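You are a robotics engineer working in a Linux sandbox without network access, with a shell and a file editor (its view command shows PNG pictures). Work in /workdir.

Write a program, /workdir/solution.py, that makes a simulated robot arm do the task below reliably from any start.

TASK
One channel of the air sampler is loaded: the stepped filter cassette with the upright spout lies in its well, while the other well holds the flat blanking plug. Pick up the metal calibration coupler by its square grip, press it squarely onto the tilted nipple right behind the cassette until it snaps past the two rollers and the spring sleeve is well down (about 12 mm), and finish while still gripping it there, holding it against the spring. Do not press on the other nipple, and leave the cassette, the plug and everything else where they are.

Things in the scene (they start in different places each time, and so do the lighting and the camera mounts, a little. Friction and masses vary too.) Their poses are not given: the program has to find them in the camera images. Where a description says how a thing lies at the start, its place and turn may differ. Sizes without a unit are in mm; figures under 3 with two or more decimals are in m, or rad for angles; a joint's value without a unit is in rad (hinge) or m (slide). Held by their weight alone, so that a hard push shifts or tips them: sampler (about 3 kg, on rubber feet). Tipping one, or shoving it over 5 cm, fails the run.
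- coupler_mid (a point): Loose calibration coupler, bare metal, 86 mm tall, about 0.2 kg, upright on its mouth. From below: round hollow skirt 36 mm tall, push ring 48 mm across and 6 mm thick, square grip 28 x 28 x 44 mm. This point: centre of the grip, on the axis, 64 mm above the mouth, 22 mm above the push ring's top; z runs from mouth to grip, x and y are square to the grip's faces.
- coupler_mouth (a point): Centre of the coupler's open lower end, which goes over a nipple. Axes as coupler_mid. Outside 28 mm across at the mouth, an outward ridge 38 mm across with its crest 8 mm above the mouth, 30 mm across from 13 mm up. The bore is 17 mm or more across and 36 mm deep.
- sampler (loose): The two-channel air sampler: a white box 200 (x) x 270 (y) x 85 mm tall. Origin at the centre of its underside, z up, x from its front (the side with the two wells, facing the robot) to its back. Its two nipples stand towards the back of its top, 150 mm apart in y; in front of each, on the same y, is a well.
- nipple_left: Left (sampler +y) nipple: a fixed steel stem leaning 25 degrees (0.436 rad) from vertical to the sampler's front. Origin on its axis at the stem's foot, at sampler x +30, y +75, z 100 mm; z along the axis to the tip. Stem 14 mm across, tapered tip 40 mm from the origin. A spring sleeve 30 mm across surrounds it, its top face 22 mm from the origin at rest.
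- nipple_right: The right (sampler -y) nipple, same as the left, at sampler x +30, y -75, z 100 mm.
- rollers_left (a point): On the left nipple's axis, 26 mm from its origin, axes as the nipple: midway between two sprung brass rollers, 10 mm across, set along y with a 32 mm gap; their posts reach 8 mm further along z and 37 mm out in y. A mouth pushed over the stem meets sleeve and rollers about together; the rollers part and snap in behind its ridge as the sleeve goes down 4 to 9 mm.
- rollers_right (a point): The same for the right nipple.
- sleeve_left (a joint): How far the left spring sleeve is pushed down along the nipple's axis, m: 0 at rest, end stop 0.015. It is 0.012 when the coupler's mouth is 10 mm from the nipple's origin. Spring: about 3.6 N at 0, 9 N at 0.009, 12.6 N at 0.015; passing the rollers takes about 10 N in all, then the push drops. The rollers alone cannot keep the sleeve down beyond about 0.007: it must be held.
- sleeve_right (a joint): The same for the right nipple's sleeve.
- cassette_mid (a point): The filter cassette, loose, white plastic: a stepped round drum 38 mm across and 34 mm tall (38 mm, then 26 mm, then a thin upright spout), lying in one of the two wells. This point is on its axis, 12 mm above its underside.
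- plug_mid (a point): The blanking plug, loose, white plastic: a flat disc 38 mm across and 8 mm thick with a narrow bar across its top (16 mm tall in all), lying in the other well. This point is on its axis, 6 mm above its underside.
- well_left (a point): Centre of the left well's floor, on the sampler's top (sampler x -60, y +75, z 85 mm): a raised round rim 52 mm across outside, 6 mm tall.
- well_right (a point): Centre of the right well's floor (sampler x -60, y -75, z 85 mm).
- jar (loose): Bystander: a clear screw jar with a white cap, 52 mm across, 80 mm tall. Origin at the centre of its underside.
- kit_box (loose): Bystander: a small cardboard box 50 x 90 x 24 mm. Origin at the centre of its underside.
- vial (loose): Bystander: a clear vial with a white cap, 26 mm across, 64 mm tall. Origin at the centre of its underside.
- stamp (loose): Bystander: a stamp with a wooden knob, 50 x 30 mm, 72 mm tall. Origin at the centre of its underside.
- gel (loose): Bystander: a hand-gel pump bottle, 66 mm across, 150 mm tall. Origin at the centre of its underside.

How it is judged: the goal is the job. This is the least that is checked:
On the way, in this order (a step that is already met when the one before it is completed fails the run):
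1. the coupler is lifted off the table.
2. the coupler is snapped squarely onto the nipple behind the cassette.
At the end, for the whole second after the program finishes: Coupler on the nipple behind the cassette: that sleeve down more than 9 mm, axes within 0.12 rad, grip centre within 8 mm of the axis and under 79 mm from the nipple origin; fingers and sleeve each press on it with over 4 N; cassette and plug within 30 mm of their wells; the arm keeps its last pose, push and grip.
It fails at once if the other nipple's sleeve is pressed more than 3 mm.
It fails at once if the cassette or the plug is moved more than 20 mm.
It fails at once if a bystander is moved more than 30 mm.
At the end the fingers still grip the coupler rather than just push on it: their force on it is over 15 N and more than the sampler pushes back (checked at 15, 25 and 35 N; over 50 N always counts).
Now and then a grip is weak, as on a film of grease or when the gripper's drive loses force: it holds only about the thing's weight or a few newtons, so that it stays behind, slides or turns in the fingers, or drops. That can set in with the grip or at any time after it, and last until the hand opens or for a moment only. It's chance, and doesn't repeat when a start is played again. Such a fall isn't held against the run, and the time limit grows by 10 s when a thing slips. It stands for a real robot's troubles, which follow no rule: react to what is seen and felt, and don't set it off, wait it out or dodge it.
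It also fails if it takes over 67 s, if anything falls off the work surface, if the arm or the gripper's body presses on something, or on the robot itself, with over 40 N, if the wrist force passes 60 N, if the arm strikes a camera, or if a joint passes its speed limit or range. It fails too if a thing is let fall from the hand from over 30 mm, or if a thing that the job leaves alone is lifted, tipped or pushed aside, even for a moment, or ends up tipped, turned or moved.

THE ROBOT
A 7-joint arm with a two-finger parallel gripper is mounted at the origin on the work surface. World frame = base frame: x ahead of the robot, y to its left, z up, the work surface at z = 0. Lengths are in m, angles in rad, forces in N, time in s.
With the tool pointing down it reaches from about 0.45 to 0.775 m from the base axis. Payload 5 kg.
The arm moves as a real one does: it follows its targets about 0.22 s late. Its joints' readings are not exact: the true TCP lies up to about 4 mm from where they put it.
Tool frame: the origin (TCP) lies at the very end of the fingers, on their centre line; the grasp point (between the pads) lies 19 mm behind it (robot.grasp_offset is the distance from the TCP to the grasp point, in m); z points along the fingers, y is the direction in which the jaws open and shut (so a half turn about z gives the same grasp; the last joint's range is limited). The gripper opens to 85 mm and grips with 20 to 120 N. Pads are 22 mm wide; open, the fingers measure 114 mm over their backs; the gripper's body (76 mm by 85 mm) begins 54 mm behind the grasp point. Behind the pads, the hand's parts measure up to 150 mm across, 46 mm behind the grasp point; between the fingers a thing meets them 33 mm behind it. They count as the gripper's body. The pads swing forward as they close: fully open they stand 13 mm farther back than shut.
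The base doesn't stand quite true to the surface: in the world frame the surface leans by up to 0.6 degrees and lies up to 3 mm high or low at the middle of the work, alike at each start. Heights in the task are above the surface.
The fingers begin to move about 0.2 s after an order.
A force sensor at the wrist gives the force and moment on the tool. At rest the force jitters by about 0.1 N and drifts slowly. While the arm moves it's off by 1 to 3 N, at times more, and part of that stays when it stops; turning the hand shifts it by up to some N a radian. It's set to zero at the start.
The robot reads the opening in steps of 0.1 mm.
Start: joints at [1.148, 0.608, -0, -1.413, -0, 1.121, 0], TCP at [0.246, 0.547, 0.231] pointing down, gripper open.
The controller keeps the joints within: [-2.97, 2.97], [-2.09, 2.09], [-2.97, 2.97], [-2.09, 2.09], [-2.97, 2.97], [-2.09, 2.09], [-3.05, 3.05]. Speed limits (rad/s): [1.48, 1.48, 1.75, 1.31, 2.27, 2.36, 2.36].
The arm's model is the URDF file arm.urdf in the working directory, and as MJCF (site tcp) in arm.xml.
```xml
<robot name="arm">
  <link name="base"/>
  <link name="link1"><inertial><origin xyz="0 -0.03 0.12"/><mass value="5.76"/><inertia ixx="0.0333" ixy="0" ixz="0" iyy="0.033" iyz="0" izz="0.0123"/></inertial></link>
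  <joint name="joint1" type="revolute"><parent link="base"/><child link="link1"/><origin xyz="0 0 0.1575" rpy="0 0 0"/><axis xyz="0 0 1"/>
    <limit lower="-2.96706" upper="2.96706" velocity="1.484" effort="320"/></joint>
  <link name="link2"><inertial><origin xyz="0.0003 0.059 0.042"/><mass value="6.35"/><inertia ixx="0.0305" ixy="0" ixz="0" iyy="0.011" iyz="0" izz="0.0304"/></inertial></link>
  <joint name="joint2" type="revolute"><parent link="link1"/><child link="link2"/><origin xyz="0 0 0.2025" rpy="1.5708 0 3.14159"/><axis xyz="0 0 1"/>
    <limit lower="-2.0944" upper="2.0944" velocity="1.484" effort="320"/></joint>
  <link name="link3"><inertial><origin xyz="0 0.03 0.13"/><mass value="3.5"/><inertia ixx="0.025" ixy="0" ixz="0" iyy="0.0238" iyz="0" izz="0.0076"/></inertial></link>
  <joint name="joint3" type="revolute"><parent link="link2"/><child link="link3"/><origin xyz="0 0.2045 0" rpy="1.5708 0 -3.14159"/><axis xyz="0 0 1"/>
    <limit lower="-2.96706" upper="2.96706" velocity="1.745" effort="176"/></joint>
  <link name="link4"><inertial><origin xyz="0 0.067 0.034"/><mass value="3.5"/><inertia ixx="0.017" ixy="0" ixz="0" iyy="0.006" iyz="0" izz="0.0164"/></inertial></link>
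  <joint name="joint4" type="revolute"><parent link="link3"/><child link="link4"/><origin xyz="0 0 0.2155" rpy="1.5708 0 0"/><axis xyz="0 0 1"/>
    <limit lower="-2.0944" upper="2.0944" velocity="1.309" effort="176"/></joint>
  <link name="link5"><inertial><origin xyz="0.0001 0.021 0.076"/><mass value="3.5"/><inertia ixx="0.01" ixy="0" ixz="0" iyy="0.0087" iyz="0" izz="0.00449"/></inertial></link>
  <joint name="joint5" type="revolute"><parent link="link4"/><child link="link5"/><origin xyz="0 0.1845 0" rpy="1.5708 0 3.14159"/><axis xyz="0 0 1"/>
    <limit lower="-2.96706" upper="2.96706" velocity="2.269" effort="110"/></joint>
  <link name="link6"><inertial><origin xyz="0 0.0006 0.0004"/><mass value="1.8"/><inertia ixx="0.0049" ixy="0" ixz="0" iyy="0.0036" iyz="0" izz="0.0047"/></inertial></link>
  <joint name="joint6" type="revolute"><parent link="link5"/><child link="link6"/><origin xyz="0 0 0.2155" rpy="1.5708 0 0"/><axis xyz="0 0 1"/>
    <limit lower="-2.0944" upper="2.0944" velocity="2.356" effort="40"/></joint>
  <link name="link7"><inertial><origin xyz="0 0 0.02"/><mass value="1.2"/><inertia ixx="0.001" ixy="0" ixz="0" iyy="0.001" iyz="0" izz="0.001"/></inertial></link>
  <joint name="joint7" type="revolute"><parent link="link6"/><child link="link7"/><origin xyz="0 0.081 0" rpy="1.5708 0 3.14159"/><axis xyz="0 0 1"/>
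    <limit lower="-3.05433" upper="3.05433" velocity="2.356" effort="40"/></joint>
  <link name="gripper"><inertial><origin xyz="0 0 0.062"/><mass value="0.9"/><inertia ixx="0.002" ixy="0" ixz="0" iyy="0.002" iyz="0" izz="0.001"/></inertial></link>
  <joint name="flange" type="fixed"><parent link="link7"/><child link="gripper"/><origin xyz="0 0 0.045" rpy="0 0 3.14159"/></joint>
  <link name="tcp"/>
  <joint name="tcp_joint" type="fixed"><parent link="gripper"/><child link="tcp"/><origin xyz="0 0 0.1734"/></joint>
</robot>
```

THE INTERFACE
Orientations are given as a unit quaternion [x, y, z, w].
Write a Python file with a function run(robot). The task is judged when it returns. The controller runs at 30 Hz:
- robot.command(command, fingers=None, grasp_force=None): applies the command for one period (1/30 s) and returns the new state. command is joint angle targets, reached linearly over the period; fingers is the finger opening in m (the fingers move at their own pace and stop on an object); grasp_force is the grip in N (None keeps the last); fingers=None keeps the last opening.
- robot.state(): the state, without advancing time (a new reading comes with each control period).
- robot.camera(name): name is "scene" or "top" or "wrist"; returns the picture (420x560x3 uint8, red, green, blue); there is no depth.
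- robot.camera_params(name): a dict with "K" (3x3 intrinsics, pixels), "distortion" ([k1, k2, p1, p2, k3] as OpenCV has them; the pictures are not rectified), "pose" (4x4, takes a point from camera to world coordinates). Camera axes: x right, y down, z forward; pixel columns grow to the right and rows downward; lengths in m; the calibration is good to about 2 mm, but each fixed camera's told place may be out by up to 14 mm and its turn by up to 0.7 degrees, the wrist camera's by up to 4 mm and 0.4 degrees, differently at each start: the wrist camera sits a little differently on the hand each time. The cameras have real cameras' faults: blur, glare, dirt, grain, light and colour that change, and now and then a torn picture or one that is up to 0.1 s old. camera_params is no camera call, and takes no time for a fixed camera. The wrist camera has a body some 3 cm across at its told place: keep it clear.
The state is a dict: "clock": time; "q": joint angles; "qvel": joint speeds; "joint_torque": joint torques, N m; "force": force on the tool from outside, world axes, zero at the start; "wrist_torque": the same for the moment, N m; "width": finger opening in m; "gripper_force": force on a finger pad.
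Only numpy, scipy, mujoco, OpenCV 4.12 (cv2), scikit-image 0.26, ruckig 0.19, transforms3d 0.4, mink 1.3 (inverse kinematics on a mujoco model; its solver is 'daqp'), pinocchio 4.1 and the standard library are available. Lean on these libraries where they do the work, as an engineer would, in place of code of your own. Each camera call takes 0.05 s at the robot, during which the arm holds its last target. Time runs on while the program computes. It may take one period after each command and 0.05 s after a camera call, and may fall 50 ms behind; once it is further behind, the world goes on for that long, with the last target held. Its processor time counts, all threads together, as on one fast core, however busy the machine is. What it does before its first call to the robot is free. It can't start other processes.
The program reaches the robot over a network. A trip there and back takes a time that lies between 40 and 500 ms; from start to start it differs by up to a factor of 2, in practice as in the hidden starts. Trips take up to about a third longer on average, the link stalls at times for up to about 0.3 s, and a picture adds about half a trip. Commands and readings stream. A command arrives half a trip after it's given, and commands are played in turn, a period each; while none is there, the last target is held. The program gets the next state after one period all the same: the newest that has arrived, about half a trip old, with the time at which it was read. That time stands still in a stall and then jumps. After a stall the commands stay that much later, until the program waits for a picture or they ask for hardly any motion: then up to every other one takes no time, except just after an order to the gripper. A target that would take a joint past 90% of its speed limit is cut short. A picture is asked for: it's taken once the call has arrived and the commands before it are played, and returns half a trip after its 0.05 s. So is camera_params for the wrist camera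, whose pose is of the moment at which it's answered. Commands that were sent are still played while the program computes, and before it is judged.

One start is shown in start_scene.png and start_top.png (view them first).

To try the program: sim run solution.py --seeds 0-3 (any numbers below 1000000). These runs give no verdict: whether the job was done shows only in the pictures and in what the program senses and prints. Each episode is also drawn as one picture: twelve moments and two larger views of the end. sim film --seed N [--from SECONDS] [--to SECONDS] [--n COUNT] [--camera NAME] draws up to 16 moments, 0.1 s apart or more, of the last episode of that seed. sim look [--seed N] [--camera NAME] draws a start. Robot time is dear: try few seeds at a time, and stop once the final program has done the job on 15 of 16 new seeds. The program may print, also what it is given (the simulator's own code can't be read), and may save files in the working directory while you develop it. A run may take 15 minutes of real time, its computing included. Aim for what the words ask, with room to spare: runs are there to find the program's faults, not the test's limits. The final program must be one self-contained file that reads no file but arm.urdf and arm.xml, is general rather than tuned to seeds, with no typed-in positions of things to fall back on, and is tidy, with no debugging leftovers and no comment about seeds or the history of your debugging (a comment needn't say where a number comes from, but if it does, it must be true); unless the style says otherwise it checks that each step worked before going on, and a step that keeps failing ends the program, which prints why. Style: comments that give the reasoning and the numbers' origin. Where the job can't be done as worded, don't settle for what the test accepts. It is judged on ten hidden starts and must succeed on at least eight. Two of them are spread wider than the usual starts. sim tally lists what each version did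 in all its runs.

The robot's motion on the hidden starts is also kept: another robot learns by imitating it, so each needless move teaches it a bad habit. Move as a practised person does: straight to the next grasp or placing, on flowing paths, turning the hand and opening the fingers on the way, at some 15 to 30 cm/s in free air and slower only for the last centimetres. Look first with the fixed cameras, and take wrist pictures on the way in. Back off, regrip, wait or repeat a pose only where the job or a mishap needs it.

View /workdir/start_scene.png

View /workdir/start_top.png

```bash
cd /workdir; ls -la; cat arm.xml; sim --help; sim run --help; sim look --help; nproc; python -V
```

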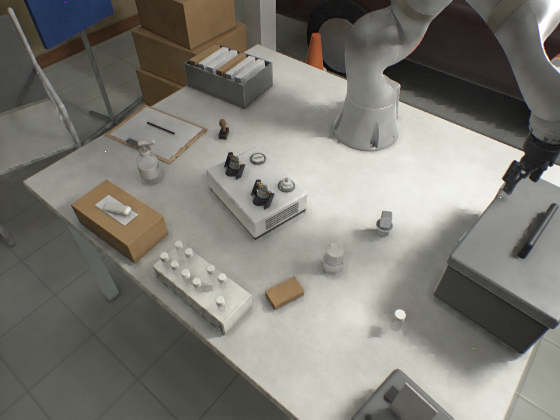

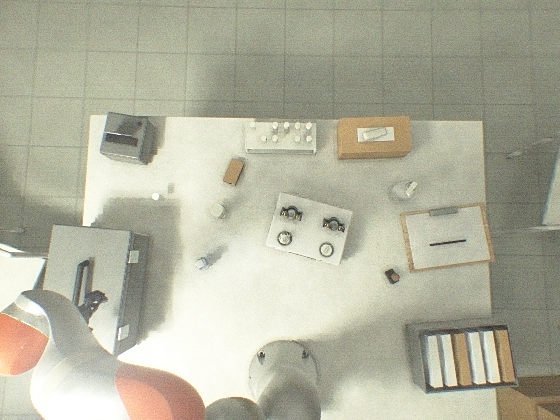

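```text
total 780
drwxr-xr-x  3 agent agent   4096 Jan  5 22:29 .
drwxr-xr-x 23 root  root    4096 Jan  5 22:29 ..
-rw-r--r--  1 agent agent   3293 Jan  1  1970 arm.urdf
-rw-r--r--  1 agent agent   2247 Jan  1  1970 arm.xml
drwxr-xr-x  2 agent agent   4096 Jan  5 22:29 pics
-rw-r--r--  1 agent agent 337401 Jan  1  1970 start_scene.png
-rw-r--r--  1 agent agent 438062 Jan  1  1970 start_top.png
<mujoco model="arm">
  <compiler angle="radian" eulerseq="XYZ"/>
  <worldbody>
    <body name="link1" pos="0 0 0.1575" euler="0 0 0">
      <joint name="joint1" axis="0 0 1" range="-2.96706 2.96706" armature="6.59"/>
      <inertial pos="0 -0.03 0.12" mass="5.76" fullinertia="0.0333 0.033 0.0123 0 0 0"/>
      <body name="link2" pos="0 0 0.2025" euler="1.5708 0 3.14159">
        <joint name="joint2" axis="0 0 1" range="-2.0944 2.0944" armature="6.58"/>
        <inertial pos="0.0003 0.059 0.042" mass="6.35" fullinertia="0.0305 0.011 0.0304 0 0 0"/>
        <body name="link3" pos="0 0.2045 0" euler="1.5708 0 -3.14159">
          <joint name="joint3" axis="0 0 1" range="-2.96706 2.96706" armature="3.12"/>
          <inertial pos="0 0.03 0.13" mass="3.5" fullinertia="0.025 0.0238 0.0076 0 0 0"/>
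          <body name="link4" pos="0 0 0.2155" euler="1.5708 0 0">
            <joint name="joint4" axis="0 0 1" range="-2.0944 2.0944" armature="3.12"/>
            <inertial pos="0 0.067 0.034" mass="3.5" fullinertia="0.017 0.006 0.0164 0 0 0"/>
            <body name="link5" pos="0 0.1845 0" euler="1.5708 0 3.14159">
              <joint name="joint5" axis="0 0 1" range="-2.96706 2.96706" armature="1.76"/>
              <inertial pos="0.0001 0.021 0.076" mass="3.5" fullinertia="0.01 0.0087 0.00449 0 0 0"/>
              <body name="link6" pos="0 0 0.2155" euler="1.5708 0 0">
                <joint name="joint6" axis="0 0 1" range="-2.0944 2.0944" armature="0.512"/>
                <inertial pos="0 0.0006 0.0004" mass="1.8" fullinertia="0.0049 0.0036 0.0047 0 0 0"/>
                <body name="link7" pos="0 0.081 0" euler="1.5708 0 3.14159">
                  <joint name="joint7" axis="0 0 1" range="-3.05433 3.05433" armature="0.504"/>
                  <inertial pos="0 0 0.02" mass="1.2" fullinertia="0.001 0.001 0.001 0 0 0"/>
                  <body name="gripper" pos="0 0 0.045" euler="0 0 3.14159">
                    <inertial pos="0 0 0.062" mass="0.9" diaginertia="0.002 0.002 0.001"/>
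                    <site name="tcp" pos="0 0 0.1734"/>
                  </body>
                </body>
              </body>
            </body>
          </body>
        </body>
      </body>
    </body>
  </worldbody>
</mujoco>usage: sim [-h] {run,look,film,tally} ...

positional arguments:
  {run,look,film,tally}

options:
  -h, --help            show this help message and exit
usage: sim run [-h] [--seeds SEEDS] [--film] program

positional arguments:
  program

options:
  -h, --help     show this help message and exit
  --seeds SEEDS
  --film
usage: sim look [-h] [--seed SEED] [--camera CAMERA]

options:
  -h, --help       show this help message and exit
  --seed SEED
  --camera CAMERA
4
Python 3.13.15
```

```bash
cd /workdir; mkdir -p data; cat > probe0.py <<'E'
import numpy as np, pickle, time, os
def run(robot):
    d={}
    print(robot.state(), robot.grasp_offset, [a for a in dir(robot) if not a.startswith('_')])
    for n in ['top','scene','wrist']:
        d[n]=[]
        for i in range(2):
            d[n].append(robot.camera(n)); print(n,robot.state()['clock'])
        d[n+'_p']=robot.camera_params(n); print(robot.state()['clock'])
        print(d[n+'_p'])
    d['s']=robot.state()
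    pickle.dump(d,open('data/p0_%d.pkl'%(time.time()*1000),'wb'))
E
time sim run probe0.py --seeds 0; ls data pics
```

```text
seed 0: ran (5.72 s)
  peaks (forces smoothed over 0.04 s; joint_speed as a share of its limit): {'wrist_N': 0.05, 'joint_speed': 0.0}
  printed:
    {'clock': 0.0, 'q': array([ 1.14799373e+00,  6.07796744e-01,  1.20715937e-05, -1.41319737e+00,
           -4.43545059e-08,  1.12058360e+00,  1.17249274e-05]), 'qvel': array([-0.00271506, -0.00122849, -0.00218482, -0.00013619,  0.00114763,
            0.00477636,  0.00042136]), 'joint_torque': array([ 2.74716419e-01, -5.81168503e+01, -2.57130510e-01,  2.39452153e+01,
           -6.31848956e-01, -5.29900094e-03,  5.68431947e-02]), 'force': array([0., 0., 0.]), 'wrist_torque': array([-0.00172556, -0.00111616, -0.00259552]), 'gripper_force': 0.0, 'width': 0.08542799999999999} 0.0187 ['MotionError', 'camera', 'camera_params', 'command', 'grasp_offset', 'state']
    top 0.4833
    top 1.1167
    1.1167
    {'K': array([[354.9   ,   0.    , 281.5125],
           [  0.    , 354.9   , 221.6625],
           [  0.    ,   0.    ,   1.    ]]), 'distortion': array([0.028, 0.   , 0.   , 0.   , 0.   ]), 'pose': array([[-0.01304379, -0.99442083,  0.10467605,  0.39820574],
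           [-0.9998836 ,  0.01214309, -0.00923731,  0.01378373],
           [ 0.00791468, -0.10478436, -0.99446347,  1.32474828],
           [ 0.        ,  0.        ,  0.        ,  1.        ]])}
    scene 1.8083
    scene 2.4917
    2.4917
    {'K': array([[428.39125,   0.     , 276.79625],
           [  0.     , 428.39125, 189.97875],
           [  0.     ,   0.     ,   1.     ]]), 'distortion': array([0., 0., 0., 0., 0.]), 'pose': array([[-0.62019914,  0.57785272, -0.5305085 ,  1.17839039],
           [ 0.78441787,  0.46241089, -0.41335793,  0.54778358],
           [ 0.0064529 , -0.67250458, -0.74006483,  1.04042814],
           [ 0.        ,  0.        ,  0.        ,  1.        ]])}
    wrist 3.15
    wrist 3.8
    4.2167
    {'K': array([[234.43 ,   0.   , 279.605],
           [  0.   , 251.23 , 207.855],
           [  0.   ,   0.   ,   1.   ]]), 'distortion': array([0., 0., 0., 0., 0.]), 'pose': array([[ 9.11828479e-01, -3.89959584e-01, -1.28453680e-01,
             2.61497528e-01],
           [-4.10571176e-01, -8.66330974e-01, -2.84432685e-01,
             6.27765533e-01],
           [-3.66150307e-04,  3.12093201e-01, -9.50051419e-01,
             3.74119036e-01],
           [ 0.00000000e+00,  0.00000000e+00,  0.00000000e+00,
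             1.00000000e+00]])}
1 run
data:
p0_1799188285527.pkl

pics:

real	0m8.097s
user	0m0.019s
sys	0m0.005s
```

```bash
cd /workdir; cat > probe0.py <<'E'
import numpy as np, pickle, time, os
def run(robot):
    d={}
    for n in ['top','scene','wrist']:
        d[n]=robot.camera(n)
        d[n+'_p']=robot.camera_params(n)
    d['s']=robot.state()
    k='%d'%(abs(d['top_p']['pose'][0,3])*1e8)
    print('KEY',k,d['s']['clock'])
    pickle.dump(d,open('data/p0_%s.pkl'%k,'wb'))
E
rm data/*; sim run probe0.py --seeds 0-11 | tee log0 | grep -E "seed|KEY"; sim look --seed 12; sim look --seed 12 --camera top; ls pics
```

```text
seed 0: ran (3.75 s)
    KEY 39820573 2.225
seed 1: ran (3.7 s)
    KEY 36986764 2.1833
seed 2: ran (3.0 s)
    KEY 38809686 1.5667
seed 3: ran (3.8 s)
    KEY 40125658 2.2833
seed 4: ran (2.88 s)
    KEY 37406395 1.45
seed 5: ran (3.45 s)
    KEY 38582768 1.9583
seed 6: ran (3.02 s)
    KEY 40913820 1.5833
seed 7: ran (2.76 s)
    KEY 36700021 1.3417
seed 8: ran (4.18 s)
    KEY 40515088 2.6583
seed 9: ran (3.38 s)
    KEY 39031534 1.9
seed 10: ran (2.88 s)
    KEY 41236279 1.4583
seed 11: ran (3.35 s)
    KEY 37746685 1.875
picture: /workdir/pics/look_1.png
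picture: /workdir/pics/look_2.png
look_1.png
look_2.png
```

```bash
cd /workdir; cat > mont.py <<'E'
import pickle,re,cv2,numpy as np,os
ks=re.findall(r'KEY (\d+)',open('log0').read())
D=[pickle.load(open(f'data/p0_{k}.pkl','rb')) for k in ks]
pickle.dump(D,open('data/starts.pkl','wb'))
np.set_printoptions(precision=3,suppress=True,linewidth=200)
for n in ['top','scene','wrist']:
    m=np.vstack([np.hstack([d[n] for d in D[i:i+3]]) for i in range(0,12,3)])
    cv2.imwrite(f'pics/m_{n}.png',m[...,::-1])
    for d in D: print(n,d[n+'_p']['K'][[0,1,0,1],[0,1,2,2]],d[n+'_p']['distortion'][0],d[n+'_p']['pose'][:3,3],d[n+'_p']['pose'][:3,2])
E
python mont.py
```

View /workdir/pics/m_top.png

View /workdir/pics/m_scene.png

View /workdir/pics/m_wrist.png

```text
top [354.9   354.9   281.512 221.662] 0.028 [0.398 0.014 1.325] [ 0.105 -0.009 -0.994]
top [354.9   354.9   281.512 221.662] 0.028 [0.37  0.027 1.34 ] [ 0.113 -0.002 -0.994]
top [354.9   354.9   281.512 221.662] 0.028 [0.388 0.04  1.356] [ 0.113 -0.028 -0.993]
top [354.9   354.9   281.512 221.662] 0.028 [0.401 0.024 1.353] [ 0.082 -0.002 -0.997]
top [354.9   354.9   281.512 221.662] 0.028 [0.374 0.014 1.338] [ 0.118  0.011 -0.993]
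top [354.9   354.9   281.512 221.662] 0.028 [0.386 0.036 1.329] [ 0.101 -0.025 -0.995]
top [354.9   354.9   281.512 221.662] 0.028 [0.409 0.012 1.337] [ 0.093 -0.011 -0.996]
top [354.9   354.9   281.512 221.662] 0.028 [0.367 0.014 1.325] [ 0.125  0.009 -0.992]
top [354.9   354.9   281.512 221.662] 0.028 [0.405 0.029 1.343] [ 0.091 -0.032 -0.995]
top [354.9   354.9   281.512 221.662] 0.028 [0.39  0.029 1.348] [ 0.117 -0.013 -0.993]
top [354.9   354.9   281.512 221.662] 0.028 [0.412 0.012 1.35 ] [ 0.069 -0.007 -0.998]
top [354.9   354.9   281.512 221.662] 0.028 [0.377 0.017 1.353] [ 0.105  0.005 -0.994]
scene [428.391 428.391 276.796 189.979] 0.0 [1.178 0.548 1.04 ] [-0.531 -0.413 -0.74 ]
scene [428.391 428.391 276.796 189.979] 0.0 [1.185 0.526 0.996] [-0.54  -0.406 -0.737]
scene [428.391 428.391 276.796 189.979] 0.0 [1.195 0.562 1.017] [-0.528 -0.429 -0.733]
scene [428.391 428.391 276.796 189.979] 0.0 [1.197 0.547 1.02 ] [-0.527 -0.426 -0.735]
scene [428.391 428.391 276.796 189.979] 0.0 [1.193 0.569 1.027] [-0.55  -0.423 -0.72 ]
scene [428.391 428.391 276.796 189.979] 0.0 [1.189 0.54  1.025] [-0.525 -0.433 -0.732]
scene [428.391 428.391 276.796 189.979] 0.0 [1.182 0.547 1.032] [-0.524 -0.414 -0.744]
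scene [428.391 428.391 276.796 189.979] 0.0 [1.169 0.539 0.998] [-0.534 -0.426 -0.73 ]
scene [428.391 428.391 276.796 189.979] 0.0 [1.215 0.551 0.996] [-0.555 -0.439 -0.706]
scene [428.391 428.391 276.796 189.979] 0.0 [1.181 0.559 1.009] [-0.53  -0.428 -0.731]
scene [428.391 428.391 276.796 189.979] 0.0 [1.182 0.56  1.023] [-0.515 -0.417 -0.749]
scene [428.391 428.391 276.796 189.979] 0.0 [1.172 0.566 1.019] [-0.529 -0.437 -0.727]
wrist [234.43  251.23  279.605 207.855] 0.0 [0.261 0.628 0.374] [-0.128 -0.284 -0.95 ]
wrist [234.43  251.23  279.605 207.855] 0.0 [0.261 0.628 0.374] [-0.128 -0.284 -0.95 ]
wrist [234.43  251.23  279.605 207.855] 0.0 [0.261 0.628 0.374] [-0.128 -0.284 -0.95 ]
wrist [234.43  251.23  279.605 207.855] 0.0 [0.261 0.628 0.374] [-0.128 -0.284 -0.95 ]
wrist [234.43  251.23  279.605 207.855] 0.0 [0.261 0.628 0.374] [-0.128 -0.284 -0.95 ]
wrist [234.43  251.23  279.605 207.855] 0.0 [0.261 0.628 0.374] [-0.128 -0.284 -0.95 ]
wrist [234.43  251.23  279.605 207.855] 0.0 [0.261 0.628 0.374] [-0.128 -0.284 -0.95 ]
wrist [234.43  251.23  279.605 207.855] 0.0 [0.261 0.628 0.374] [-0.128 -0.284 -0.95 ]
wrist [234.43  251.23  279.605 207.855] 0.0 [0.261 0.628 0.374] [-0.128 -0.284 -0.95 ]
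wrist [234.43  251.23  279.605 207.855] 0.0 [0.261 0.628 0.374] [-0.128 -0.284 -0.95 ]
wrist [234.43  251.23  279.605 207.855] 0.0 [0.261 0.628 0.374] [-0.128 -0.284 -0.95 ]
wrist [234.43  251.23  279.605 207.855] 0.0 [0.261 0.628 0.374] [-0.128 -0.284 -0.95 ]
```

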